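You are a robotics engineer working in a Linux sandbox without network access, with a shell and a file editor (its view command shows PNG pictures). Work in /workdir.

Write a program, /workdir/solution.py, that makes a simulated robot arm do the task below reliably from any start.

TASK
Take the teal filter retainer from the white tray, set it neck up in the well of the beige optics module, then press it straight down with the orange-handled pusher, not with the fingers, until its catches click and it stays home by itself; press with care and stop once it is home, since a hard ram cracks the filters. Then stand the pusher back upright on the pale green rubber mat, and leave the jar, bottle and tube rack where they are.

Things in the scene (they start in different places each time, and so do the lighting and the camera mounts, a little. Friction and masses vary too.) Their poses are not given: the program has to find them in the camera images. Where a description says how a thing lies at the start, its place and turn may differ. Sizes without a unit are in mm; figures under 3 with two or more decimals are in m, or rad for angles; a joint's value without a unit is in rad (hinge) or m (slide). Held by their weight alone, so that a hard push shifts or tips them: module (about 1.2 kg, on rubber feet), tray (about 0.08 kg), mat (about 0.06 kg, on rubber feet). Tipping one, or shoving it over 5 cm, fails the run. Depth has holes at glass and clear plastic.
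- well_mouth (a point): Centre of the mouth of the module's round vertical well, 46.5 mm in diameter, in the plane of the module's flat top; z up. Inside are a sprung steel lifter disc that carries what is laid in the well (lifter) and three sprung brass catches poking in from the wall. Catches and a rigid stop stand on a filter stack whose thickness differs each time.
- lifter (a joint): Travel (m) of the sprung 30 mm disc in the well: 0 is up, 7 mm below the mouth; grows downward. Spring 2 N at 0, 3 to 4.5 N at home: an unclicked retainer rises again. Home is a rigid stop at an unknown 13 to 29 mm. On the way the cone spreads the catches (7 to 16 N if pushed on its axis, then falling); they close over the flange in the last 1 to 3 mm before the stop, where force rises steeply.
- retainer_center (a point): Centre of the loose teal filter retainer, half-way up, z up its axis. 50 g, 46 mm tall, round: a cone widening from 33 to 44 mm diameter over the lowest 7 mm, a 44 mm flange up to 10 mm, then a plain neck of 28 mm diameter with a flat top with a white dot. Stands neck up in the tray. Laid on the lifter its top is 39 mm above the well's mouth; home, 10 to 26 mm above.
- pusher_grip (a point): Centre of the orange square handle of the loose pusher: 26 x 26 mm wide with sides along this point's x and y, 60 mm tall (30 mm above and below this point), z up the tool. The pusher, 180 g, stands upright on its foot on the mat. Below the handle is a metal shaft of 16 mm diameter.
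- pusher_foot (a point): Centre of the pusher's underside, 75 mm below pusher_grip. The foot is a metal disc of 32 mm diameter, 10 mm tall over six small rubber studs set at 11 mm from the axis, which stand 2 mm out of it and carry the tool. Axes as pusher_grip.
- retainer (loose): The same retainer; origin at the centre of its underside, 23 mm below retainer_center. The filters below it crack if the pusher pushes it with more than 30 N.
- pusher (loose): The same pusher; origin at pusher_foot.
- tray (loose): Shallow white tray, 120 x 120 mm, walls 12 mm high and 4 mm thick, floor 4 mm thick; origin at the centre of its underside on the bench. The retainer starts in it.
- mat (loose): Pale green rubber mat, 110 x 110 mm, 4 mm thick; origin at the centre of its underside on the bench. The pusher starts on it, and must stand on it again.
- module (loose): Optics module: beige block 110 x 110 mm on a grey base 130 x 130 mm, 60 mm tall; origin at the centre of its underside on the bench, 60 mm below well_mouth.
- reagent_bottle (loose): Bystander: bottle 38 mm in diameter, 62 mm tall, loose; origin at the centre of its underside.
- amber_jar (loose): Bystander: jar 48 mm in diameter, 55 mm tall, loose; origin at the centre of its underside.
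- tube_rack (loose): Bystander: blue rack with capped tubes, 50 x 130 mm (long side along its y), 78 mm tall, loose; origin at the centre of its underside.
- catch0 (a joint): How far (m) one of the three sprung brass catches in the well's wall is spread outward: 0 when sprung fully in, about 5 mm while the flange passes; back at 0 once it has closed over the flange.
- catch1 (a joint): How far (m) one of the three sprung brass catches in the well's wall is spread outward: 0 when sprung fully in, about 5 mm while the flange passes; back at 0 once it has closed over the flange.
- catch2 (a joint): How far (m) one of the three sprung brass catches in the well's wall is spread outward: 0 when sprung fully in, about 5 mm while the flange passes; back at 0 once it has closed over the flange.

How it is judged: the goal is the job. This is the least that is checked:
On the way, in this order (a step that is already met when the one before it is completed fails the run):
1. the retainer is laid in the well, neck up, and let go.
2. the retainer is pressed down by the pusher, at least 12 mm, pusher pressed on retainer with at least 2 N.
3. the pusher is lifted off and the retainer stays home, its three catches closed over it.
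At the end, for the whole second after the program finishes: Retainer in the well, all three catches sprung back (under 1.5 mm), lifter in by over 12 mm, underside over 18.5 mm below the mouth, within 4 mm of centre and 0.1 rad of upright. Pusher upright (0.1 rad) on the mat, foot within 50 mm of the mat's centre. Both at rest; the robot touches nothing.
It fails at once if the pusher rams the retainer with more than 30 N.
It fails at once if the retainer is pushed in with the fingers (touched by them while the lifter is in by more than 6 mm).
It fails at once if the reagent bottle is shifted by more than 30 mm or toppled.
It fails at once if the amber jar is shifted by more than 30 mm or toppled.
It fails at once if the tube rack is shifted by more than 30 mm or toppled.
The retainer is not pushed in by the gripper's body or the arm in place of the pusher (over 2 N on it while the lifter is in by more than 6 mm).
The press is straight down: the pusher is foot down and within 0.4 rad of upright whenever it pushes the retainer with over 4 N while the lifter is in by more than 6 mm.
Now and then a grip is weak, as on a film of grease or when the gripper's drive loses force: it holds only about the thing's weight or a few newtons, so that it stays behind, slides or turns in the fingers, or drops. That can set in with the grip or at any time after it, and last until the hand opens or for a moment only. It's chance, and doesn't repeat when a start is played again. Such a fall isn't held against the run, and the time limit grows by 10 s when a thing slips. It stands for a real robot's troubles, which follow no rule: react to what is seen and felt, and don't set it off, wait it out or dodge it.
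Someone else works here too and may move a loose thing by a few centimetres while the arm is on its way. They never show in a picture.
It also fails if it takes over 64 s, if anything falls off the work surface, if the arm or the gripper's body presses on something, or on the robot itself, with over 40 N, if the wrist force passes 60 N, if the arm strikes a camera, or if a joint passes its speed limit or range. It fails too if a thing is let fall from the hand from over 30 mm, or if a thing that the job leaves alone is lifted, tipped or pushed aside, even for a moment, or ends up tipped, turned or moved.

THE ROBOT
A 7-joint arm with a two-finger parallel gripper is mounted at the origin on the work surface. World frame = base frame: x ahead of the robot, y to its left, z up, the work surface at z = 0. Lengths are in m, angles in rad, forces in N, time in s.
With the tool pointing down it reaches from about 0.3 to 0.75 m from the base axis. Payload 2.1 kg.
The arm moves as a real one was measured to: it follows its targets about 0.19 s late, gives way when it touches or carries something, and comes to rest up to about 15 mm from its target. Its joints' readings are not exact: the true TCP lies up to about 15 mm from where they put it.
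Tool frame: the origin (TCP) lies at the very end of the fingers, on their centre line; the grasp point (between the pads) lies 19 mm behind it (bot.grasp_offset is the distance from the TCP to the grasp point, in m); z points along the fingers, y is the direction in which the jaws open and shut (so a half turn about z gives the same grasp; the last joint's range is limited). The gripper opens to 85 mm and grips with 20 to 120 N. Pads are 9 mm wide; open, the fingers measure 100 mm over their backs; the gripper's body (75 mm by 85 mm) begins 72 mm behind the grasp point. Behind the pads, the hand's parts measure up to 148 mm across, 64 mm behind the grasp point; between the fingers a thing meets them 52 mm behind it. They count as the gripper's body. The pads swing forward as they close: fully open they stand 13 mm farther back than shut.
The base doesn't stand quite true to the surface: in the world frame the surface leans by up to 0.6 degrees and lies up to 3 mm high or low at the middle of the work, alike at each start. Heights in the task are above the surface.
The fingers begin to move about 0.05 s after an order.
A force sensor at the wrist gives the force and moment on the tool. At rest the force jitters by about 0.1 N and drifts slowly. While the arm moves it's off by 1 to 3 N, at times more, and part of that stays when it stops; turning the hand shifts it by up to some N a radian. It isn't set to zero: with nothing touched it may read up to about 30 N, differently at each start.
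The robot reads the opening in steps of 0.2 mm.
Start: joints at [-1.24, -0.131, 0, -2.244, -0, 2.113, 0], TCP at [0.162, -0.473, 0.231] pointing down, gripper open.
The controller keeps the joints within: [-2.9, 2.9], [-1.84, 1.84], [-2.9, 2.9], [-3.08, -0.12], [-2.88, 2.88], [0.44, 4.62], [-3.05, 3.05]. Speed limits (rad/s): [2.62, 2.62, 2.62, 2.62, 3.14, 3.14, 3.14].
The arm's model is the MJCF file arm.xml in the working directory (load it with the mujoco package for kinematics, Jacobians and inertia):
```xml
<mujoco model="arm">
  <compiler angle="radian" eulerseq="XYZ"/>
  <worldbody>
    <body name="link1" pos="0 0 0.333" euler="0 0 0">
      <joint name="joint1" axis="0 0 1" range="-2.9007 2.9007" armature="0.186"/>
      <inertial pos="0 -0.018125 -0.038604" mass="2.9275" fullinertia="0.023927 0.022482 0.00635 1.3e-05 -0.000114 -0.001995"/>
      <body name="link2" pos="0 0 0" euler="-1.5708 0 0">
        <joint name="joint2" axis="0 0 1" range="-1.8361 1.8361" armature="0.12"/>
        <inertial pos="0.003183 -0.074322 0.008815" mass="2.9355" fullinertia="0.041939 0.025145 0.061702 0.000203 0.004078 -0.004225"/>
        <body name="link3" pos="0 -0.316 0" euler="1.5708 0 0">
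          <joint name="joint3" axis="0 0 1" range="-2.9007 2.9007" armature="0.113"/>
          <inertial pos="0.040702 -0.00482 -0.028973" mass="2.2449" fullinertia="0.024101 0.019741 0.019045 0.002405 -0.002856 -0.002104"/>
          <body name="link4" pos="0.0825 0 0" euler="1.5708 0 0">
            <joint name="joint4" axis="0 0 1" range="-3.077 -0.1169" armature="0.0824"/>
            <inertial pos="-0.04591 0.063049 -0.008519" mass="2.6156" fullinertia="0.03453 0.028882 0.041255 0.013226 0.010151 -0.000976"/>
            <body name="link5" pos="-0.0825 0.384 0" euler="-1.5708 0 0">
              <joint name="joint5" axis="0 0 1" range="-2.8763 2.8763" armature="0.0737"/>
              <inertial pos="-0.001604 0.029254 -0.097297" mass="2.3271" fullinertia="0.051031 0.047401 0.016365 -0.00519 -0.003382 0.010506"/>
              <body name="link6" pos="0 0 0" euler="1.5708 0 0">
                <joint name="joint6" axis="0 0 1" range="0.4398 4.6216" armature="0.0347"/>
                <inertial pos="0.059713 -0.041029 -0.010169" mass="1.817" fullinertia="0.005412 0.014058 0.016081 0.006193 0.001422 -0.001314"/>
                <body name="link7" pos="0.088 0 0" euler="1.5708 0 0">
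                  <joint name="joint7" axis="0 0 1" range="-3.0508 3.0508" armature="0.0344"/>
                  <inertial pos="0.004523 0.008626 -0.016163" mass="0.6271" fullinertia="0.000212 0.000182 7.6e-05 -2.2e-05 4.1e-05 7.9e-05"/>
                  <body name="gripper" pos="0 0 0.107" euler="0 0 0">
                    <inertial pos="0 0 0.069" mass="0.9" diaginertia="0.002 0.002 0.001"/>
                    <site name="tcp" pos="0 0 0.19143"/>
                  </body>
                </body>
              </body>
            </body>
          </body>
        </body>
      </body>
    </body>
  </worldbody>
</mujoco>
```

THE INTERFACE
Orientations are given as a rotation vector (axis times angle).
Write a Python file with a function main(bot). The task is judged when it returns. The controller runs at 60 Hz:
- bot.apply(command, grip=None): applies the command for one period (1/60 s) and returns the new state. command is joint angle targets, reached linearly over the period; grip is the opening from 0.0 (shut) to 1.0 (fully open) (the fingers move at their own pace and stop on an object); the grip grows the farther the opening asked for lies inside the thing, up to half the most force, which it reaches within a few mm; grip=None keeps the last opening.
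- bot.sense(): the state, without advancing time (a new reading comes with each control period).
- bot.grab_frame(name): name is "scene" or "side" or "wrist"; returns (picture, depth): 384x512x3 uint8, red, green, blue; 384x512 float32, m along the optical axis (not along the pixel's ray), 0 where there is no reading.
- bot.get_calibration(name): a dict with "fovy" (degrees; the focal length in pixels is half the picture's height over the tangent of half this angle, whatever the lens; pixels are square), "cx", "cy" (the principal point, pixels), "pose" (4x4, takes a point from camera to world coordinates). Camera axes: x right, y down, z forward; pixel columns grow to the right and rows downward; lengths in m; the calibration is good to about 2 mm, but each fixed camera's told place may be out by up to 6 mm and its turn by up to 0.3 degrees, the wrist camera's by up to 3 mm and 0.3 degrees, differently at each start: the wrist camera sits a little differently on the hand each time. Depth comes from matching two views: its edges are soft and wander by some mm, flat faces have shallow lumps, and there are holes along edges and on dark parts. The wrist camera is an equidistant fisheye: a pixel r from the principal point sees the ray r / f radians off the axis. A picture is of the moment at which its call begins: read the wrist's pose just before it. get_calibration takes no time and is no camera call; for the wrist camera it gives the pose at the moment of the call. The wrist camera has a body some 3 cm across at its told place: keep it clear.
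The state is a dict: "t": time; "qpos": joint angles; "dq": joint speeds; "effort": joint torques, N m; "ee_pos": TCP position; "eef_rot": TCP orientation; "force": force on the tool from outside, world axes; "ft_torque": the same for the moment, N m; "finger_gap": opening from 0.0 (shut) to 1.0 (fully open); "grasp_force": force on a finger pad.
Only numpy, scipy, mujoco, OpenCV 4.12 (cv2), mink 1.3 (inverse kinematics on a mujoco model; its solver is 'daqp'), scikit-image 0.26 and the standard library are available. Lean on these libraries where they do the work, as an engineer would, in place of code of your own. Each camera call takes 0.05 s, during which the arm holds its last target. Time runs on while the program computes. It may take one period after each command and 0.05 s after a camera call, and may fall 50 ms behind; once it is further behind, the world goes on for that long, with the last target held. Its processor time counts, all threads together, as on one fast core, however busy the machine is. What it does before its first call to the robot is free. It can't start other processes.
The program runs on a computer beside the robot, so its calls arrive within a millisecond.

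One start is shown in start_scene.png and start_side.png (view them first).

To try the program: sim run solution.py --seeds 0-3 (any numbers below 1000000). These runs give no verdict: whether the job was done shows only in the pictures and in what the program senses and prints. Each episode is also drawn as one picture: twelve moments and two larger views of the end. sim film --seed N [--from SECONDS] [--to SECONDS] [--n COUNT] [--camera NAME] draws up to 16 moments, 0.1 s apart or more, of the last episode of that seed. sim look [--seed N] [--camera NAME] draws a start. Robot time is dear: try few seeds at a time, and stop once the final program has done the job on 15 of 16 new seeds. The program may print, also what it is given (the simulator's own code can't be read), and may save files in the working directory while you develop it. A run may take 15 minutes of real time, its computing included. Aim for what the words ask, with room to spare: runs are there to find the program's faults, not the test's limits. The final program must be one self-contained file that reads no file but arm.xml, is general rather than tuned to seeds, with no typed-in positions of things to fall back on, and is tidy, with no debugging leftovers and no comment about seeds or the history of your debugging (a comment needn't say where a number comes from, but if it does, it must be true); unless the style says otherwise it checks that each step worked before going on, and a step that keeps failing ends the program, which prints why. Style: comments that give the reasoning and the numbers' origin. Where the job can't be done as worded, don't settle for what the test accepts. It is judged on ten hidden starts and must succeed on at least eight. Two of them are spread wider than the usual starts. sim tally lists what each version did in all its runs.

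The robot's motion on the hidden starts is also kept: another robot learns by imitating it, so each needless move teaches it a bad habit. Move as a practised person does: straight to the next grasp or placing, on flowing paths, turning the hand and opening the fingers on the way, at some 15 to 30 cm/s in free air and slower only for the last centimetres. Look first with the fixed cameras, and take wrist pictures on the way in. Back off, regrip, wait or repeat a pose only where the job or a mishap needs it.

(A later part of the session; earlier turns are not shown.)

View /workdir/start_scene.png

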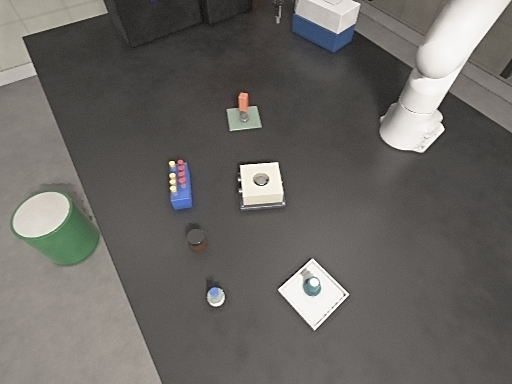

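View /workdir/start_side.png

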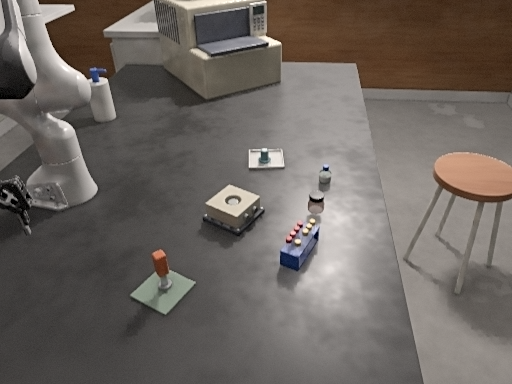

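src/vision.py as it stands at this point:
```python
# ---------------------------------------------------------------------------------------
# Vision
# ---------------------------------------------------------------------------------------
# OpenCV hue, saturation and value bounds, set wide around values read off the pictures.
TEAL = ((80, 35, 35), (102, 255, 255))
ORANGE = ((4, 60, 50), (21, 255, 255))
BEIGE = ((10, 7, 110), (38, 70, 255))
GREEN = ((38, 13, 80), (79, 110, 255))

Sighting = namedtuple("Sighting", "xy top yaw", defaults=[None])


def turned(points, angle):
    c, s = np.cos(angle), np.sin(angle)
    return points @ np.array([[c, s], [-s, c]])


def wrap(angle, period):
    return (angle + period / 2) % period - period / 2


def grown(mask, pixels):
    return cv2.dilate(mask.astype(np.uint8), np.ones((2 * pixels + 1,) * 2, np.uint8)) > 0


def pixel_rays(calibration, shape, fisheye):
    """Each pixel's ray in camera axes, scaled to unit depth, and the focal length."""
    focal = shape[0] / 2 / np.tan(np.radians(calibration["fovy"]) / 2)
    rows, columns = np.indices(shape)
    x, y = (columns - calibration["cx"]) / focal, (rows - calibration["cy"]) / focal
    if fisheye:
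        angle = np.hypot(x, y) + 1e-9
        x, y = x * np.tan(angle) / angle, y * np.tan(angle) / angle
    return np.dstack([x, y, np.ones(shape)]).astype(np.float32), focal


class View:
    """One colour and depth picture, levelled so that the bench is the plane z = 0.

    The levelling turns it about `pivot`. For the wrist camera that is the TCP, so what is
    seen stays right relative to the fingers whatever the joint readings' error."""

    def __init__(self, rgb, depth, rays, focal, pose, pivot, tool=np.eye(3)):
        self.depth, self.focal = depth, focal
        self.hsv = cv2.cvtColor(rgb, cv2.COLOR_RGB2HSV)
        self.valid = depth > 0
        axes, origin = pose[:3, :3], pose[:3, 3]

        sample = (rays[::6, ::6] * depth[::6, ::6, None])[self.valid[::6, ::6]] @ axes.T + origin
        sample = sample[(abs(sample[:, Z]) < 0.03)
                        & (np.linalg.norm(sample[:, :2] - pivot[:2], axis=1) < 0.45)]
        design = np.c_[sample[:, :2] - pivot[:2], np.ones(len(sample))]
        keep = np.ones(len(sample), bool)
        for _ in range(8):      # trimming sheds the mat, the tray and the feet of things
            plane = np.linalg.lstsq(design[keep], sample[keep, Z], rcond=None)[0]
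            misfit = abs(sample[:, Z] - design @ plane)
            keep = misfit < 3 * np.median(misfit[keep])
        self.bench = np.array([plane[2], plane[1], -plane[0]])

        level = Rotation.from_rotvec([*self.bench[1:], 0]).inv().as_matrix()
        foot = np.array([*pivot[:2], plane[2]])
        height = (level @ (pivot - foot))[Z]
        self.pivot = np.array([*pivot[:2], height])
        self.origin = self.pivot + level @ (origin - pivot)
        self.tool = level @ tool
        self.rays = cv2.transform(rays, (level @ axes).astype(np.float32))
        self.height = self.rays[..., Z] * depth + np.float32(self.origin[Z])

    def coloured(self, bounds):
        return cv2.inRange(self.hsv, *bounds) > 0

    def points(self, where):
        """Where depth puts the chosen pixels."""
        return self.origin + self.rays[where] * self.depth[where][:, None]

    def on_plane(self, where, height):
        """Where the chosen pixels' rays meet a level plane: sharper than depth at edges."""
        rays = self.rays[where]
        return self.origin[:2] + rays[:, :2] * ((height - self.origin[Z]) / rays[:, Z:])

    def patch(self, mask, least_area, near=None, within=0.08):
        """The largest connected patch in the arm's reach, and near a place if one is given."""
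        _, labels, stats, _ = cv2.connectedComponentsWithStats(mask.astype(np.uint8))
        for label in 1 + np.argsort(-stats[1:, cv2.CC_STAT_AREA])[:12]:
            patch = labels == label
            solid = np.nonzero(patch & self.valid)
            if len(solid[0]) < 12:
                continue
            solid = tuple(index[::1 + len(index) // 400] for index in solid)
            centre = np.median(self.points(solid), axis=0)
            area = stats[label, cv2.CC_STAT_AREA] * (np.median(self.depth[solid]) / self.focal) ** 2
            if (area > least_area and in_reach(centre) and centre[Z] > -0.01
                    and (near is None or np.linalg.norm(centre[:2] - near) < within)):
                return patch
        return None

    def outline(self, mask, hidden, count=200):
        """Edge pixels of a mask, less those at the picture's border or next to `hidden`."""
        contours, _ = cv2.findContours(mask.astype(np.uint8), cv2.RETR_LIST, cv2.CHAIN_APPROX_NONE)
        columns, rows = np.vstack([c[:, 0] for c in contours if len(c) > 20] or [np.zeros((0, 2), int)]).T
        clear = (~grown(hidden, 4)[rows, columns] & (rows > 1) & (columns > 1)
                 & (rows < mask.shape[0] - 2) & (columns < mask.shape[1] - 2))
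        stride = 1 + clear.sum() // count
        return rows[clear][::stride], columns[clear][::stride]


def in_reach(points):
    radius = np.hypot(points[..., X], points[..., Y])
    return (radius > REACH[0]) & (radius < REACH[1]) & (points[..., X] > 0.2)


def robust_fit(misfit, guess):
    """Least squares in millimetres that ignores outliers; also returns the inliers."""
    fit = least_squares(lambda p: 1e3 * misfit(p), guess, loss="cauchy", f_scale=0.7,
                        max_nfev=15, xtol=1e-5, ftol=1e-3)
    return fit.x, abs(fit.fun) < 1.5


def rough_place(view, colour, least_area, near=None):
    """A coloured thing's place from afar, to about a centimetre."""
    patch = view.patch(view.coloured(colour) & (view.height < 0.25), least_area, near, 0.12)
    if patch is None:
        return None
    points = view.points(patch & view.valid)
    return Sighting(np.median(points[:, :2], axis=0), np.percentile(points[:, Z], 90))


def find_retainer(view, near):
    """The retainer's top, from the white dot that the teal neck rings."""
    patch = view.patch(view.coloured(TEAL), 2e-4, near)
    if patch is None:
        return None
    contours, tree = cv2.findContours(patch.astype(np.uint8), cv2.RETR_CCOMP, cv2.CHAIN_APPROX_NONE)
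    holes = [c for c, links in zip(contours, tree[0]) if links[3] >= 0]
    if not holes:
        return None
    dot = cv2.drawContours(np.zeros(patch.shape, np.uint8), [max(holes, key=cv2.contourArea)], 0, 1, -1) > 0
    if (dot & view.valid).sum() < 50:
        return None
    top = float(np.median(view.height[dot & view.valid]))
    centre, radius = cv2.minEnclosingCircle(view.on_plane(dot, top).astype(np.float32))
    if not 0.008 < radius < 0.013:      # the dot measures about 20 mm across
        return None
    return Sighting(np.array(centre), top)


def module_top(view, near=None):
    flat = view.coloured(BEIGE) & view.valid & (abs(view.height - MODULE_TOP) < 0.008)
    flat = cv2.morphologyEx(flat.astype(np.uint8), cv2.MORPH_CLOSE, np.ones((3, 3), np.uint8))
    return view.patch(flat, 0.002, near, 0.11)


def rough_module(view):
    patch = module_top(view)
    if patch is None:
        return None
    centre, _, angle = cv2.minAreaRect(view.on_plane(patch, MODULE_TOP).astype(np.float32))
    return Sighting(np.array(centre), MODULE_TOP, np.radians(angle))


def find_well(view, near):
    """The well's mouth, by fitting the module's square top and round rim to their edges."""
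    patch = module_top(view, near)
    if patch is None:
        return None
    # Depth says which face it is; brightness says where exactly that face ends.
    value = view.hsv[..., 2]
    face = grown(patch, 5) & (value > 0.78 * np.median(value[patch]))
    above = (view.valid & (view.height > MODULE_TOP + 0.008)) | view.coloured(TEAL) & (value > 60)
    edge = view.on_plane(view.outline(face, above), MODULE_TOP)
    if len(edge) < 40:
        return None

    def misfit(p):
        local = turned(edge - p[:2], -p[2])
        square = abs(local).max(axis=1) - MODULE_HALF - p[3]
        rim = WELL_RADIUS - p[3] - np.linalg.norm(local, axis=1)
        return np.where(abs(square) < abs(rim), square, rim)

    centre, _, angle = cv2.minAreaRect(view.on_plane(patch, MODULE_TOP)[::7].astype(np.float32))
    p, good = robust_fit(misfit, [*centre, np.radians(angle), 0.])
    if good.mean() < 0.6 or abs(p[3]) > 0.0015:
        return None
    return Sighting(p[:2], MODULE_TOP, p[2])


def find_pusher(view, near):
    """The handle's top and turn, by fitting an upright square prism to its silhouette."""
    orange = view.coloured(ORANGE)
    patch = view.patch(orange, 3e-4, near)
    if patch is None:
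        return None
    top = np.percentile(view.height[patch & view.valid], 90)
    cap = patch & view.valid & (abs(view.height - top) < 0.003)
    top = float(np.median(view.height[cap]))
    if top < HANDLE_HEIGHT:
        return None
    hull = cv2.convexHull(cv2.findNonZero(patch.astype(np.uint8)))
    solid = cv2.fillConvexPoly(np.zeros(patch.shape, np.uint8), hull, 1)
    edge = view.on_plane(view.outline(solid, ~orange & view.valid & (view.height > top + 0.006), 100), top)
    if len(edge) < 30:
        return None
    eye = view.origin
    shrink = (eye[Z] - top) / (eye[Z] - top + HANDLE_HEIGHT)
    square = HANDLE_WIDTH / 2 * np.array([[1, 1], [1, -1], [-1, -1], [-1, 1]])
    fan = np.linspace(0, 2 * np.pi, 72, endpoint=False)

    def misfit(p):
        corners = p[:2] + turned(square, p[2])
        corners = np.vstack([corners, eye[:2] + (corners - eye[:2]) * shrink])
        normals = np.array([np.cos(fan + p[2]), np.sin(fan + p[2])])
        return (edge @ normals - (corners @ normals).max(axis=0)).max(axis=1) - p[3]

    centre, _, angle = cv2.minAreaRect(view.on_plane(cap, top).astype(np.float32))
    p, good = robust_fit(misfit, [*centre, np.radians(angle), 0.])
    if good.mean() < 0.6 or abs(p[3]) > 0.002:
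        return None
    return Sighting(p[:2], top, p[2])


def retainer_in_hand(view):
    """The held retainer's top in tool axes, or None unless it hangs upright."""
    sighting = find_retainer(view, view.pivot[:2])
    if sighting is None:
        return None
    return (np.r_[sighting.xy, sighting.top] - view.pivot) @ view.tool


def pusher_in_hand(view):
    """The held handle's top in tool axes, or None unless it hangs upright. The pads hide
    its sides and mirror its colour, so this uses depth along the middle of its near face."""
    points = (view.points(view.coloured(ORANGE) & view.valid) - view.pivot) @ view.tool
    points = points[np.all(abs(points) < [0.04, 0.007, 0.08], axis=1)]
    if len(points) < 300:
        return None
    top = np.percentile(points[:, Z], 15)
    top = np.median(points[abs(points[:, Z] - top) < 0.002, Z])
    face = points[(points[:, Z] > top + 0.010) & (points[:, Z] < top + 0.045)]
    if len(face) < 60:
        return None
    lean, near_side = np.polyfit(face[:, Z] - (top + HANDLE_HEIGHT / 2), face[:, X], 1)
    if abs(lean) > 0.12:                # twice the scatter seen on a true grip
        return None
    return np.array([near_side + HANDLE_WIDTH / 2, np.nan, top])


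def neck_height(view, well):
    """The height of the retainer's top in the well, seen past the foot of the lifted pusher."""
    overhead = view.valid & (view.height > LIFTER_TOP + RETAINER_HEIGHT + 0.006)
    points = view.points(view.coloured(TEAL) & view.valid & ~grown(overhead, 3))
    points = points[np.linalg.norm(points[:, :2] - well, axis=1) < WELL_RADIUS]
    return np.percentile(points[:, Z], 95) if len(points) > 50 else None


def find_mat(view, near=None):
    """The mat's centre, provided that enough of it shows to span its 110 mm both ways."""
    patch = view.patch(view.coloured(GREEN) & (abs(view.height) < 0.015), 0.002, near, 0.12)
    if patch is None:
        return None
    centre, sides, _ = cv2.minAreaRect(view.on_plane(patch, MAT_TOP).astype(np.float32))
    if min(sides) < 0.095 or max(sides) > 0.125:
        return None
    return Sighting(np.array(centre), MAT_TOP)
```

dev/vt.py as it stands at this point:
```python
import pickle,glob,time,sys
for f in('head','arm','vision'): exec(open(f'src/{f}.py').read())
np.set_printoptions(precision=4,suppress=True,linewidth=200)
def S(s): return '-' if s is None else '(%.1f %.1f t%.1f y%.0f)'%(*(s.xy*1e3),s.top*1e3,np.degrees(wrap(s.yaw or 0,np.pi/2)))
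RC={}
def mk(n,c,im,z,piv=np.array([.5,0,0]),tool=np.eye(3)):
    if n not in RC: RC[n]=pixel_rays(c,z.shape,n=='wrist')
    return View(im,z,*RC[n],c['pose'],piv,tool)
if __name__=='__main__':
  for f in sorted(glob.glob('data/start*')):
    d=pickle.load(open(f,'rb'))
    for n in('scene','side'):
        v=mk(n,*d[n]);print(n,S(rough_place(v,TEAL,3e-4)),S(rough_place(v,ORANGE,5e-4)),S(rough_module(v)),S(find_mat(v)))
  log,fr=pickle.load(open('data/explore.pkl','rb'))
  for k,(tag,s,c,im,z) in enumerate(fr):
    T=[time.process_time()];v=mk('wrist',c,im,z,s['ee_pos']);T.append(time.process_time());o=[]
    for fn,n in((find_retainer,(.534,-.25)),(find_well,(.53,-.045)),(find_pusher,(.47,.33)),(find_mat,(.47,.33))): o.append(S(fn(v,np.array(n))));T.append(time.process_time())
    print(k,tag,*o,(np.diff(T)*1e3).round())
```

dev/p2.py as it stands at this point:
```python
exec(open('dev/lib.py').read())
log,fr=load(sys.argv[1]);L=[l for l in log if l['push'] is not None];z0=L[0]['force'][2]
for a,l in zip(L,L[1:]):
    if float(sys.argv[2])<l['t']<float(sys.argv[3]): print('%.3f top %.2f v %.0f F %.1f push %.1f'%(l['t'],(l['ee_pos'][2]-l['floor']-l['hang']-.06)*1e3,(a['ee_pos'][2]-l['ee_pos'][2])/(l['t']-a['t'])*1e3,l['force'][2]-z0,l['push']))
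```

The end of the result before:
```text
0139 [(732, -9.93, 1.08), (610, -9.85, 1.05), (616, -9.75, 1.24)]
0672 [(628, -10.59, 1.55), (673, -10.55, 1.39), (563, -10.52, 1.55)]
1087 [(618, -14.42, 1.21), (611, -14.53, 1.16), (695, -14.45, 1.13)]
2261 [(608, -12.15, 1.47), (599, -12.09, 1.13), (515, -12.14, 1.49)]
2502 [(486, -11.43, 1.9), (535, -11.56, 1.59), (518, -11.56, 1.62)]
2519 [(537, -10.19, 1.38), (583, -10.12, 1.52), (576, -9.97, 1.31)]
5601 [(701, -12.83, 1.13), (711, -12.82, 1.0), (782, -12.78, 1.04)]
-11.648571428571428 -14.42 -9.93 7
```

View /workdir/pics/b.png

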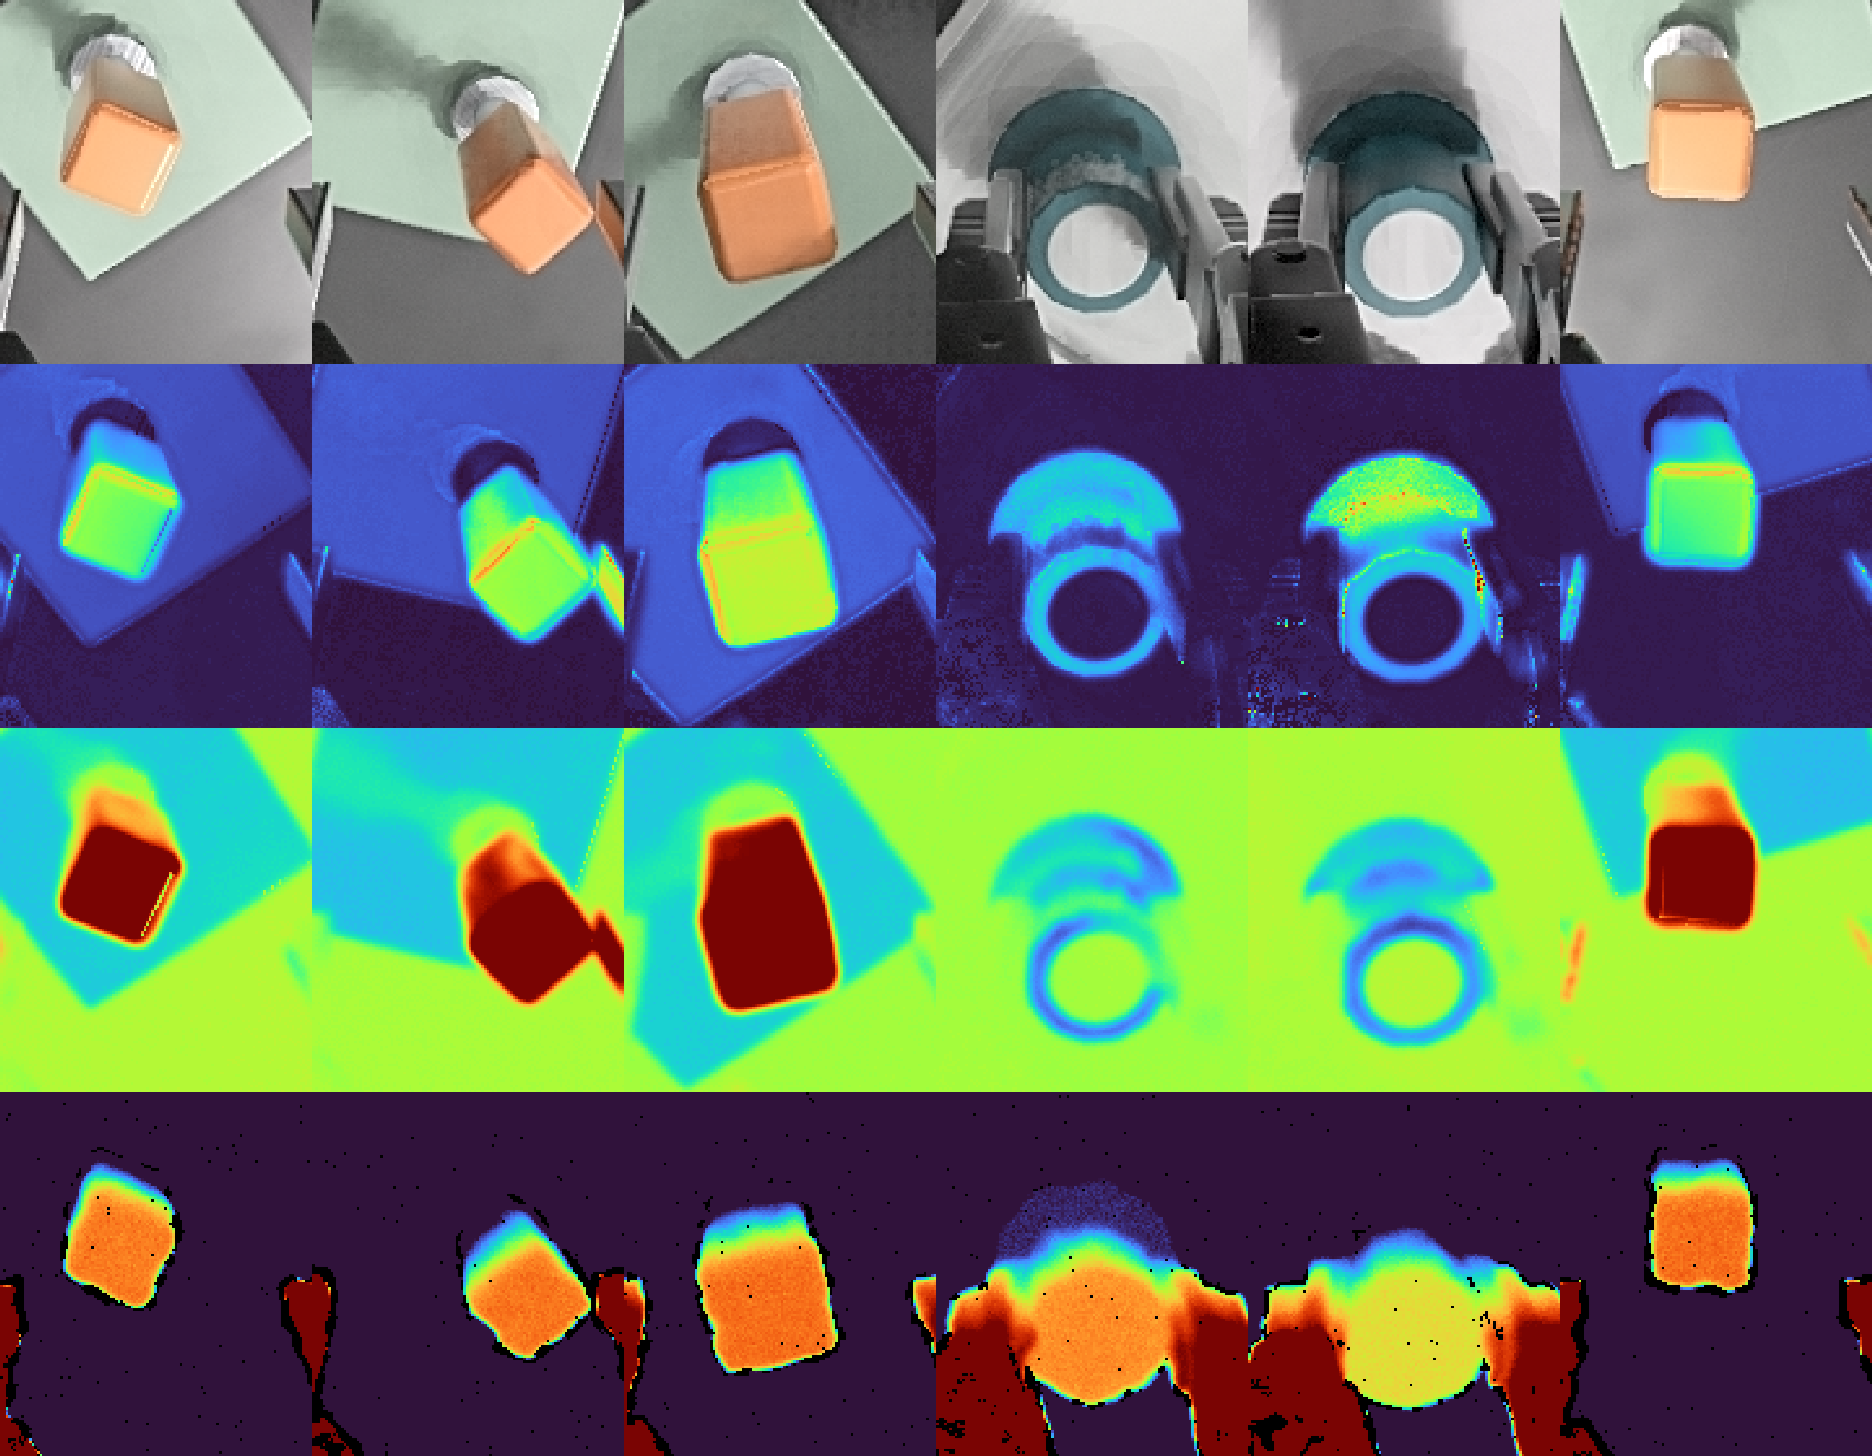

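```bash
cd /workdir; cat > src/vision.py <<'E'
# ---------------------------------------------------------------------------------------
# Vision
# ---------------------------------------------------------------------------------------
# OpenCV hue, saturation and value bounds, set wide around values read off the pictures.
TEAL = ((80, 28, 35), (102, 255, 255))
ORANGE = ((4, 60, 50), (21, 255, 255))
BEIGE = ((10, 7, 110), (38, 70, 255))
GREEN = ((38, 13, 80), (79, 110, 255))

# Tool x of the hand's flat side between the finger links: its mean over recorded starts.
PALM_SIDE = -0.0113

# Where an upright thing stands, the height of its top and, if it is square, its turn.
Sighting = namedtuple("Sighting", "xy top yaw", defaults=[None])


def turned(points, angle):
    c, s = np.cos(angle), np.sin(angle)
    return points @ np.array([[c, s], [-s, c]])


def wrap(angle, period):
    return (angle + period / 2) % period - period / 2


def apart(a, b):
    """Horizontal distance between points."""
    return np.linalg.norm(a[..., :2] - b[..., :2], axis=-1)


def in_reach(points):
    radius = np.hypot(points[..., X], points[..., Y])
    return (radius > REACH[0]) & (radius < REACH[1]) & (points[..., X] > 0.15)


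def grown(mask, pixels):
    return cv2.dilate(mask.astype(np.uint8), np.ones((2 * pixels + 1,) * 2, np.uint8)) > 0


def closed(mask):
    return ~grown(~grown(mask, 1), 1)


def pixel_rays(calibration, fisheye):
    """Each pixel's ray in camera axes, scaled to unit depth, and the focal length."""
    rows, columns = np.indices((384, 512))
    focal = len(rows) / 2 / np.tan(np.radians(calibration["fovy"]) / 2)
    x, y = (columns - calibration["cx"]) / focal, (rows - calibration["cy"]) / focal
    if fisheye:
        angle = np.hypot(x, y) + 1e-9
        x, y = x * np.tan(angle) / angle, y * np.tan(angle) / angle
    return np.dstack([x, y, np.ones_like(x)]).astype(np.float32), focal


class View:
    """One colour and depth picture, levelled about `pivot` so that the bench is z = 0."""

    def __init__(self, rgb, depth, lens, pose, pivot):
        rays, self.focal = lens
        self.rgb, self.depth = rgb, depth
        self.hsv = cv2.cvtColor(rgb, cv2.COLOR_RGB2HSV)
        self.valid = depth > 0
        self.fingers = np.zeros(depth.shape, bool)
        axes, origin = pose[:3, :3], pose[:3, 3]

        sample = (rays[::6, ::6] * depth[::6, ::6, None])[self.valid[::6, ::6]] @ axes.T + origin
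        sample = sample[(abs(sample[:, Z]) < 0.03) & (apart(sample, pivot) < 0.45)]
        design = np.c_[sample[:, :2] - pivot[:2], np.ones(len(sample))]
        keep = np.ones(len(sample), bool)
        for _ in range(8):      # trimming sheds the mat, the tray and the feet of things
            plane = np.linalg.lstsq(design[keep], sample[keep, Z], rcond=None)[0]
            misfit = abs(sample[:, Z] - design @ plane)
            keep = misfit < 3 * np.median(misfit[keep])
        self.bench = np.array([plane[2], plane[1], -plane[0]])

        self.level = Rotation.from_rotvec([*self.bench[1:], 0]).inv().as_matrix()
        self.pivot = pivot - [0, 0, plane[2]]
        self.origin = self.pivot + self.level @ (origin - pivot)
        self.rays = cv2.transform(rays, (self.level @ axes).astype(np.float32))
        self.height = self.rays[..., Z] * depth + np.float32(self.origin[Z])

    def coloured(self, bounds):
        return (cv2.inRange(self.hsv, *bounds) > 0) & ~self.fingers

    def points(self, where):
        """Where depth puts the chosen pixels."""
        return self.origin + self.rays[where] * self.depth[where][:, None]

    def on_plane(self, where, height):
        """Where the chosen pixels' rays meet a level plane: sharper than depth at edges."""
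        rays = self.rays[where]
        return self.origin[:2] + rays[:, :2] * ((height - self.origin[Z]) / rays[:, Z:])

    def patch(self, mask, least_area, near=None, within=0.08):
        """The largest connected patch in the arm's reach, and near a place if one is given.
        A patch with mostly no depth is glass: the amber jar, which can pass for orange."""
        _, labels, stats, _ = cv2.connectedComponentsWithStats(mask.astype(np.uint8))
        for label in 1 + np.argsort(-stats[1:, cv2.CC_STAT_AREA])[:12]:
            patch, size = labels == label, stats[label, cv2.CC_STAT_AREA]
            solid = np.nonzero(patch & self.valid)
            if len(solid[0]) < max(12, size / 2):
                continue
            solid = tuple(index[::1 + size // 400] for index in solid)
            centre = np.median(self.points(solid), axis=0)
            area = size * (np.median(self.depth[solid]) / self.focal) ** 2
            if (area > least_area and in_reach(centre) and -0.01 < centre[Z] < 0.25
                    and (near is None or apart(centre, near) < within)):
                return patch
        return None

    def outline(self, mask, hidden):
        """Some 200 edge pixels of a mask, away from the picture's border and from `hidden`."""
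        contours, _ = cv2.findContours(mask.astype(np.uint8), cv2.RETR_LIST, cv2.CHAIN_APPROX_NONE)
        columns, rows = np.vstack([np.zeros((0, 2), int)] + [c[:, 0] for c in contours if len(c) > 20]).T
        hidden = grown(hidden, 4)
        hidden[[0, -1]] = hidden[:, [0, -1]] = True
        clear = ~hidden[rows, columns]
        stride = 1 + clear.sum() // 200
        return rows[clear][::stride], columns[clear][::stride]


class WristView(View):
    """A wrist picture. It is levelled about the TCP, so that what it shows stays right
    relative to the fingers whatever the error of the joint readings."""

    def __init__(self, rgb, depth, lens, pose, state):
        tcp, tool = state["ee_pos"], Rotation.from_rotvec(state["eef_rot"]).as_matrix()
        local = cv2.transform(lens[0] * depth[..., None], np.float32(
            np.c_[tool.T @ pose[:3, :3], tool.T @ (pose[:3, 3] - tcp)]))
        x, y, z = cv2.split(local)
        # The camera may sit 3 mm off, enough for the round neck to squirt out of 9 mm pads.
        # The hand's own side shows by how much.
        palm = (depth > 0) & (abs(x) < 0.03) & (abs(y) < 0.004) & (abs(z + 0.0925) < 0.0125)
        pose = pose.copy()
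        if palm.sum() > 100:
            pose[:3, 3] -= tool[:, X] * np.clip(np.median(x[palm]) - PALM_SIDE, -0.004, 0.004)
        super().__init__(rgb, depth, lens, pose, tcp)
        self.tool = self.level @ tool
        # The glossy fingers mirror the colours of whatever is near them.
        beside = abs(y) > state["finger_gap"] * GAP_MAX / 2 + 0.004
        self.fingers = grown(self.valid & (abs(x) < 0.03) & (z < 0.003) & (beside | (z < -0.075)), 2)

    def in_tool_axes(self, points):
        return (points - self.pivot) @ self.tool


def fit_square(face, edge, half, bore=None):
    """Centre and turn of a square face of known size, with or without a central bore, from
    points on its edges. Blur widens all edges alike, so that is fitted too."""
    if len(edge) < 40:
        return None

    def misfit_mm(p):
        local = turned(edge - p[:2], -p[2])
        misfit = abs(local).max(axis=1) - half - p[3]
        if bore:
            rim = bore - np.linalg.norm(local, axis=1) - p[3]
            misfit = np.where(abs(misfit) < abs(rim), misfit, rim)
        return 1e3 * misfit

    centre, _, angle = cv2.minAreaRect(np.float32(face))
    fit = least_squares(misfit_mm, [*centre, np.radians(angle), 0.], loss="cauchy", f_scale=0.7,
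                        max_nfev=15, xtol=1e-5, ftol=1e-3)
    if np.mean(abs(fit.fun) < 1.5) < 0.6 or abs(fit.x[3]) > 0.002:
        return None
    return fit.x[:2], fit.x[2]


def rough_place(view, colour):
    """A coloured thing's place from afar, to about a centimetre."""
    patch = view.patch(closed(view.coloured(colour)), 4e-4)
    if patch is None:
        return None
    points = view.points(patch & view.valid)
    return Sighting(np.median(points[:, :2], axis=0), np.percentile(points[:, Z], 90))


def module_top(view, near=None):
    flat = view.coloured(BEIGE) & view.valid & (abs(view.height - MODULE_TOP) < 0.008)
    return view.patch(closed(flat), 0.002, near, 0.11)


def rough_module(view):
    patch = module_top(view)
    if patch is None:
        return None
    centre, _, angle = cv2.minAreaRect(np.float32(view.on_plane(patch, MODULE_TOP)))
    return Sighting(np.array(centre), MODULE_TOP, np.radians(angle))


def find_well(view, near):
    """The well's mouth, from the edges of the module's top."""
    patch = module_top(view, near)
    if patch is None:
        return None
    # Depth says which face it is; brightness says where exactly that face ends.
    value = view.hsv[..., 2]
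    face = grown(patch, 5) & (value > 0.78 * np.median(value[patch]))
    above = view.valid & (view.height > MODULE_TOP + 0.008) | view.coloured(TEAL) & (value > 60)
    fit = fit_square(view.on_plane(patch, MODULE_TOP)[::7],
                     view.on_plane(view.outline(face, above), MODULE_TOP), MODULE_HALF, WELL_RADIUS)
    return fit and Sighting(fit[0], MODULE_TOP, fit[1])


def find_retainer(view, near):
    """The upright retainer, from the level white dot that the teal of its neck rings."""
    teal = closed(cv2.inRange(view.hsv, *TEAL)).astype(np.uint8)
    contours, tree = cv2.findContours(teal, cv2.RETR_CCOMP, cv2.CHAIN_APPROX_NONE)
    for i, contour in enumerate(contours):
        if tree[0, i, 3] < 0 or cv2.contourArea(contour) < 100:
            continue
        dot = cv2.drawContours(np.zeros_like(teal), contours, i, 1, cv2.FILLED) > 0
        points = view.points(dot & view.valid)
        if len(points) < 80:
            continue
        *slope, top = np.linalg.lstsq(np.c_[points[:, :2] - points[:, :2].mean(axis=0),
                                            np.ones(len(points))], points[:, Z], rcond=None)[0]
        disc = view.on_plane(dot, top)
        _, radius = cv2.minEnclosingCircle(np.float32(disc))
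        centre = disc.mean(axis=0)
        # The dot measures 20 mm across.
        if abs(radius - 0.0105) < 0.002 and np.hypot(*slope) < 0.15 and apart(centre, near) < 0.08:
            return Sighting(centre, top)
    return None


def find_pusher(view, near):
    """The upright pusher, from its handle's top; glare often bleaches the sides."""
    patch = view.patch(view.coloured(ORANGE), 3e-4, near)
    if patch is None:
        return None
    solid = patch & view.valid
    flat = solid & (abs(view.height - np.percentile(view.height[solid], 80)) < 0.002)
    top = float(np.median(view.height[flat]))
    face = closed(patch & grown(flat, 3) & ~(view.valid & (view.height < top - 0.004)))
    fit = fit_square(view.on_plane(flat, top), view.on_plane(view.outline(face, view.fingers), top),
                     HANDLE_WIDTH / 2)
    return Sighting(fit[0], top, fit[1]) if fit and top > PUSHER_HEIGHT - 0.005 else None


def find_mat(view, near=None):
    """The mat's centre, provided that enough of it shows to span its 110 mm both ways."""
    patch = view.patch(view.coloured(GREEN) & (abs(view.height) < 0.015), 0.002, near, 0.12)
    if patch is None:
        return None
    centre, sides, _ = cv2.minAreaRect(np.float32(view.on_plane(patch, MAT_TOP)))
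    return Sighting(np.array(centre), MAT_TOP) if 0.095 < min(sides) <= max(sides) < 0.125 else None


def retainer_in_hand(view):
    """The held retainer's top in tool axes, or None unless it hangs upright."""
    sighting = find_retainer(view, view.pivot)
    return sighting and view.in_tool_axes(np.r_[sighting.xy, sighting.top])


def pusher_in_hand(view):
    """The held handle's top in tool axes, or None unless it hangs upright. The pads hide
    its sides, so this uses depth along the middle of its near face and leaves y unknown."""
    points = view.in_tool_axes(view.points(view.coloured(ORANGE) & view.valid))
    points = points[np.all(abs(points) < [0.04, 0.007, 0.08], axis=1)]
    if len(points) < 300:
        return None
    top = np.percentile(points[:, Z], 15)
    top = np.median(points[abs(points[:, Z] - top) < 0.002, Z])
    face = points[(points[:, Z] > top + 0.010) & (points[:, Z] < top + 0.045)]
    if len(face) < 60:
        return None
    lean, near_side = np.polyfit(face[:, Z] - (top + HANDLE_HEIGHT / 2), face[:, X], 1)
    if abs(lean) > 0.12:                # twice the scatter seen on a true grip
        return None
    return np.array([near_side + HANDLE_WIDTH / 2, np.nan, top])


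def neck_height(view, well):
    """The height of the retainer's top in the well, seen past the foot of the lifted pusher."""
    overhead = view.valid & (view.height > LIFTER_TOP + RETAINER_HEIGHT + 0.006)
    points = view.points(view.coloured(TEAL) & view.valid & ~grown(overhead, 3))
    points = points[apart(points, well) < WELL_RADIUS]
    return np.percentile(points[:, Z], 95) if len(points) > 50 else None


E
python - <<'E'
s=open('dev/vt.py').read()
a=s.index('def mk');b=s.index("if __name__")
s=s[:a]+'''def mk(n,c,im,z,st=None):
    if n not in RC: RC[n]=pixel_rays(c,n=='wrist')
    return WristView(im,z,RC[n],c['pose'],st) if n=='wrist' else View(im,z,RC[n],c['pose'],np.array([.5,0,0]))
'''+"if __name__: pass\n"
open('dev/vt.py','w').write(s)
s=open('dev/lib.py').read()
import re
s=re.sub(r"def view\(f\):.*","def view(f): return mk(f[0],f[2],f[3],f[4].astype(np.float32)*1e-4,f[1])",s)
open('dev/lib.py','w').write(s)
E
cat > dev/replay.py <<'E'
exec(open('dev/lib.py').read())
for k in sys.argv[1:]:
    log,fr=load(k);v=view(fr[0]);R=[rough_place(v,TEAL),rough_place(v,ORANGE),rough_module(v),find_mat(v)];print('==',k,*map(S,R))
    for f in fr:
        if f[0]!='wrist': continue
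        t0=time.process_time();v=view(f);t1=time.process_time();o=[]
        for n,fn,r in zip('RPWM',(find_retainer,find_pusher,find_well,find_mat),R):
            if apart(v.pivot,r.xy)<.12 and (n,f[5]) in(('R',None),('P',None),('W','retainer'),('W','pusher'),('M','pusher')): o.append(n+S(fn(v,r.xy)))
        if f[5]:
            h=(retainer_in_hand if f[5]=='retainer' else pusher_in_hand)(v);o.append('hand '+('NONE' if h is None else str((h*1e3).round(1))))
        if o: print('%.2f'%f[1]['t'],(v.pivot*1e3).round().astype(int),*o,'%d %d'%((t1-t0)*1e3,(time.process_time()-t1)*1e3))
E
OMP_NUM_THREADS=1 python dev/replay.py 0139 2261 2502 5601 1087 0672
```

```text
== 0139 (580.3 -207.8 t40.9 y0) (510.5 306.7 t108.4 y0) (619.4 68.9 t60.0 y-25) (513.9 316.3 t4.0 y0)
2.20 [ 517 -246  208] R- 4 1
2.42 [ 550 -226  164] R(581.9 -228.8 t49.9 y0) 4 1
2.63 [ 571 -224  114] R(582.7 -228.5 t50.1 y0) 4 1
2.85 [ 582 -229   69] R(583.3 -228.0 t50.1 y0) 4 1
3.57 [ 585 -229   23] hand [ -0.9  -0.8 -27.8] 5 1
3.78 [ 586 -228   29] hand [ -0.8  -0.7 -27.8] 4 1
4.00 [ 590 -211   72] hand [ -0.9  -0.7 -27.8] 4 1
4.22 [ 593 -171  104] hand [ -0.7  -0.7 -27.8] 4 1
4.45 [ 600 -104  106] hand [ -0.9  -0.7 -27.8] 4 1
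4.67 [607 -36 105] W- hand [ -0.8  -0.7 -27.8] 4 10
4.90 [614  26 105] W(645.8 48.1 t60.0 y-23) hand [ -0.8  -0.7 -27.8] 5 8
5.13 [622  58 105] W(645.7 47.9 t60.0 y-23) hand [ -0.9  -0.7 -27.8] 4 9
5.35 [643  50  98] W(646.4 47.3 t60.0 y-23) hand [ -0.8  -0.7 -27.7] 4 8
5.58 [647  48  83] W(646.6 47.4 t60.0 y-23) hand [ -0.7  -0.7 -27.8] 4 8
7.28 [561 210 139] P(514.6 298.0 t108.7 y14) 4 7
7.52 [532 265 139] P(514.2 300.2 t108.6 y12) 4 6
7.73 [515 296 139] P(513.8 300.7 t108.7 y12) 4 6
7.95 [511 306 139] P(514.1 300.9 t108.6 y11) 4 6
8.17 [511 306 139] P(513.4 300.7 t108.7 y10) 4 7
8.38 [511 306 139] P(513.9 301.2 t108.6 y13) 4 5
8.60 [511 306 140] P(513.9 301.3 t108.7 y12) 4 6
8.67 [511 306 140] P(513.7 300.5 t108.6 y12) 4 6
8.88 [511 306 140] P(513.8 301.2 t108.6 y11) 4 5
9.10 [511 306 140] P(513.5 301.1 t108.5 y10) 4 6
9.32 [511 306 140] P(514.1 300.8 t108.6 y14) 4 5
9.53 [511 306 140] P(513.7 301.1 t108.7 y11) 4 5
9.75 [511 306 139] P(514.0 301.4 t108.8 y13) 4 6
== 2261 (618.2 -216.5 t43.1 y0) (542.5 254.7 t107.7 y0) (490.7 -24.8 t60.0 y4) (538.5 235.4 t4.0 y0)
2.35 [ 556 -250  210] R(613.9 -237.5 t50.4 y0) 4 1
2.57 [ 588 -233  168] R(614.7 -237.0 t50.4 y0) 4 1
2.78 [ 605 -232  118] R(615.7 -236.4 t50.4 y0) 5 1
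3.00 [ 612 -236   70] R(616.6 -236.0 t50.4 y0) 5 1
3.72 [ 617 -236   23] hand [  1.1  -0.5 -27.8] 5 2
3.93 [ 617 -236   29] hand [  1.2  -0.5 -28.1] 5 2
4.15 [ 612 -224   73] hand [  1.2  -0.4 -28.1] 5 2
4.38 [ 587 -182  105] hand [  1.2  -0.5 -28.1] 5 1
4.60 [ 552 -125  106] W(475.5 -15.5 t60.0 y5) hand [  1.1  -0.4 -28.1] 5 10
4.83 [516 -66 105] W(476.2 -14.5 t60.0 y5) hand [  1.2  -0.5 -28.1] 5 8
5.07 [485 -25 104] W(476.3 -13.4 t60.0 y5) hand [  1.1  -0.4 -28.2] 5 9
5.28 [474 -14  91] W(476.7 -13.1 t60.0 y5) hand [  1.1  -0.4 -28.2] 5 9
7.07 [521 172 137] P- 4 3
7.28 [534 224 138] P(541.0 249.3 t109.0 y-28) 5 5
7.52 [539 247 135] P(542.7 248.3 t109.1 y-25) 5 7
7.58 [537 245 131] P(542.7 249.0 t109.1 y-23) 4 6
7.82 [534 238 112] P(542.4 249.0 t109.0 y-22) 4 7
8.03 [533 236 111] P(542.6 248.3 t108.9 y-22) 4 6
8.25 [533 236 111] P(542.7 248.1 t109.0 y-21) 4 5
8.48 [534 236 111] P(542.9 248.5 t108.9 y-24) 4 7
8.72 [534 236 111] P(542.4 248.7 t109.0 y-20) 4 5
== 2502 (536.7 347.5 t43.6 y0) (593.4 -180.5 t105.1 y0) (457.3 -74.0 t60.0 y-8) (616.2 -194.6 t4.0 y0)
4.15 [502 270 227] R(530.3 343.7 t50.7 y0) 4 1
4.38 [516 301 227] R(530.0 343.6 t50.5 y0) 4 1
4.60 [521 321 205] R(530.5 344.1 t50.8 y0) 5 1
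4.83 [525 335 155] R(530.8 344.8 t50.8 y0) 5 1
5.07 [529 342  99] R(531.5 345.7 t50.7 y0) 5 1
5.28 [531 344  53] R(532.0 346.6 t50.6 y0) 4 1
5.92 [532 347  23] hand [  0.7  -1.2 -28.2] 4 1
6.15 [533 346  32] hand [  0.6  -1.2 -28.2] 4 1
6.38 [532 334  81] hand [  0.6  -1.3 -28.3] 4 1
6.60 [526 303 106] hand [  0.5  -1.3 -28.2] 4 1
6.83 [516 252 107] hand [  0.7  -1.3 -28.2] 4 1
7.07 [505 185 107] hand [  0.6  -1.4 -28.2] 4 1
7.28 [492 117 108] hand [  0.5  -1.3 -28.3] 4 1
7.52 [479  48 108] hand [  0.7  -1.3 -28.3] 4 1
7.73 [469  -8 108] W(458.4 -81.4 t60.0 y-7) hand [  0.5  -1.3 -28.3] 4 7
7.95 [463 -51 108] W(457.7 -81.6 t60.0 y-7) hand [  0.6  -1.3 -28.3] 4 8
8.17 [460 -76 104] W(457.3 -81.7 t60.0 y-7) hand [  0.4  -1.3 -28.3] 4 8
8.38 [457 -83  89] W(457.1 -81.5 t60.0 y-7) hand [  0.5  -1.3 -28.3] 4 9
9.65 [ 501 -115  139] P- 4 1
9.87 [ 554 -153  139] P(590.7 -192.3 t109.6 y20) 4 6
10.08 [ 587 -179  137] P(590.7 -191.8 t109.5 y21) 4 5
10.30 [ 588 -187  122] P(591.1 -191.5 t109.5 y22) 4 5
10.52 [ 590 -190   97] P(590.3 -191.7 t109.5 y21) 4 7
11.15 [ 593 -193   75] M- hand [  1.6   nan -34.4] 4 4
11.22 [ 593 -193   75] M- hand [  1.6   nan -34.3] 4 4
11.43 [ 593 -193   78] M(610.7 -206.0 t4.0 y0) hand [  2.5   nan -34.4] 4 4
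11.65 [ 593 -193   78] M(611.0 -205.5 t4.0 y0) hand [  1.5   nan -34.3] 4 4
11.87 [ 593 -193   78] M- hand [  3.1   nan -34.4] 4 4
12.08 [ 593 -193   78] M- hand [  1.2   nan -34.4] 4 4
12.30 [ 593 -193   78] M(611.1 -205.5 t4.0 y0) hand [  2.2   nan -34.3] 5 4
== 5601 (492.3 -209.6 t39.1 y0) (461.3 199.4 t107.5 y0) (527.4 -4.1 t60.0 y-24) (436.2 184.7 t4.0 y0)
1.68 [ 401 -282  222] R(489.3 -229.0 t49.7 y0) 4 1
1.90 [ 443 -248  187] R(490.5 -228.5 t50.4 y0) 4 1
2.12 [ 470 -234  136] R(491.9 -228.0 t50.4 y0) 4 1
2.33 [ 484 -231   88] R(492.8 -227.5 t50.5 y0) 4 1
2.55 [ 489 -229   50] R(493.6 -227.1 t50.3 y0) 4 1
3.17 [ 493 -228   23] hand [  1.5  -0.6 -27.4] 4 1
3.38 [ 493 -228   30] hand [  1.5  -0.7 -27.4] 4 1
3.45 [ 494 -228   40] hand [  1.5  -0.7 -27.4] 4 1
3.67 [ 494 -224   78] hand [  1.5  -0.6 -27.5] 4 1
3.88 [ 493 -224   83] hand [  1.5  -0.6 -27.5] 4 1
4.10 [ 493 -224   83] hand [  1.6  -0.6 -27.5] 4 1
4.33 [ 493 -224   83] hand [  1.5  -0.6 -27.5] 4 1
4.57 [ 493 -224   83] hand [  1.5  -0.6 -27.5] 4 1
== 1087 (529.0 240.0 t45.8 y0) (372.1 -262.5 t102.3 y0) (597.3 36.9 t60.0 y-13) (399.8 -270.1 t4.0 y0)
3.48 [474 135 225] R- 4 0
3.70 [493 172 228] R- 4 1
3.92 [508 201 219] R(519.9 231.8 t50.4 y0) 4 1
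4.13 [512 216 184] R(520.4 232.6 t50.0 y0) 4 1
4.35 [513 225 134] R(520.7 233.6 t50.3 y0) 4 1
4.58 [516 230  79] R(521.7 234.8 t50.1 y0) 4 1
5.33 [519 234  23] hand [  4.1  -1.  -28. ] 4 1
5.57 [520 233  32] hand [  4.  -1. -28.] 4 1
5.75 [526 219  69] hand NONE 4 0
5.97 [538 189 108] hand NONE 4 0
6.20 [539 187 112] hand NONE 4 0
6.42 [539 187 112] hand NONE 4 0
6.65 [539 187 112] hand NONE 5 0
6.88 [538 187 112] hand NONE 4 0
== 0672 (613.3 -251.3 t38.5 y0) (552.6 326.5 t108.2 y0) (643.2 53.0 t60.0 y23) (534.7 320.5 t4.0 y0)
2.13 [ 525 -293  221] R- 4 1
2.35 [ 566 -273  188] R(603.2 -273.5 t50.5 y0) 4 1
2.57 [ 593 -260  138] R(604.3 -273.1 t50.5 y0) 4 1
2.78 [ 603 -264   92] R(605.1 -272.7 t50.5 y0) 4 1
3.00 [ 604 -272   55] R(605.8 -272.2 t50.6 y0) 4 1
3.65 [ 607 -273   23] hand [ -0.8   1.5 -27.8] 4 1
3.87 [ 607 -273   29] hand [ -0.8   1.5 -27.8] 4 1
4.08 [ 611 -261   73] hand [ -0.8   1.5 -27.8] 4 1
4.32 [ 614 -225  105] hand [ -0.7   1.5 -27.8] 4 1
4.53 [ 619 -169  106] hand [ -0.7   1.5 -27.7] 4 1
4.77 [627 -95 104] hand [ -0.7   1.6 -27.7] 4 1
4.98 [633 -31 104] W(643.4 40.6 t60.0 y26) hand [ -0.5   1.6 -27.7] 4 8
5.20 [639  14 106] W(644.1 40.8 t60.0 y26) hand [ -0.4   1.6 -27.7] 4 7
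5.42 [642  36 101] W(644.3 40.9 t60.0 y26) hand [ -0.5   1.7 -27.7] 4 7
5.65 [644  42  87] W(645.1 41.2 t60.0 y26) hand [ -0.5   1.6 -27.7] 4 7
7.42 [585 225 139] P(549.9 318.5 t109.3 y-32) 3 5
7.65 [565 284 139] P(549.4 319.1 t109.3 y-30) 4 5
7.88 [553 316 135] P(551.0 319.7 t109.4 y-31) 4 5
8.10 [551 324 116] P(551.7 321.0 t109.4 y-30) 4 5
8.32 [551 323  89] P(551.4 320.8 t109.4 y-31) 5 6
8.95 [552 324  65] M(537.6 317.9 t4.0 y0) hand [  0.4   nan -44.1] 5 5
9.17 [553 324  72] M(537.4 318.0 t4.0 y0) hand [  0.6   nan -44.1] 5 5
9.38 [558 312 118] M(537.4 317.1 t4.0 y0) hand [  0.2   nan -44.1] 5 4
9.60 [570 275 174] M(535.7 315.9 t4.0 y0) hand [  0.3   nan -44.1] 5 4
9.82 [587 218 187] M(536.4 315.2 t4.0 y0) hand [  0.9   nan -44.1] 4 4
10.03 [608 152 186] W(645.0 41.0 t60.0 y26) hand [  0.9   nan -44.1] 4 8
10.25 [627  94 186] W(644.4 40.4 t60.0 y26) hand [  0.2   nan -44.1] 4 7
10.48 [639  54 185] W(644.0 40.2 t60.0 y26) hand [  0.8   nan -44.1] 5 7
13.35 [644  41 174] W(643.9 39.9 t60.0 y26) hand [  0.    nan -44.1] 4 8
13.42 [644  41 179] W(643.7 39.7 t60.0 y26) hand [ -0.2   nan -44.1] 4 8
13.63 [643  43 183] W(643.9 39.8 t60.0 y26) hand [  0.5   nan -44. ] 4 8
13.85 [635  60 183] W(643.9 39.9 t60.0 y26) hand [  0.1   nan -44.1] 4 7
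14.07 [620 102 182] W(644.6 40.5 t60.0 y26) hand [  0.3   nan -44.1] 4 7
14.28 [596 161 183] W(645.2 41.3 t60.0 y26) hand [  0.    nan -44.1] 4 7
14.50 [571 225 179] M(528.3 316.7 t4.0 y0) hand [  0.2   nan -44.1] 4 3
14.73 [547 281 149] M(536.0 315.7 t4.0 y0) hand [  1.6   nan -44. ] 4 3
14.97 [532 311 108] M(537.3 316.7 t4.0 y0) hand [  0.4   nan -44.1] 4 4
15.18 [533 316  82] M(537.2 317.4 t4.0 y0) hand [ -0.1   nan -44.1] 4 4
16.48 [536 318 139] P(536.4 315.0 t109.4 y-35) 4 5
```

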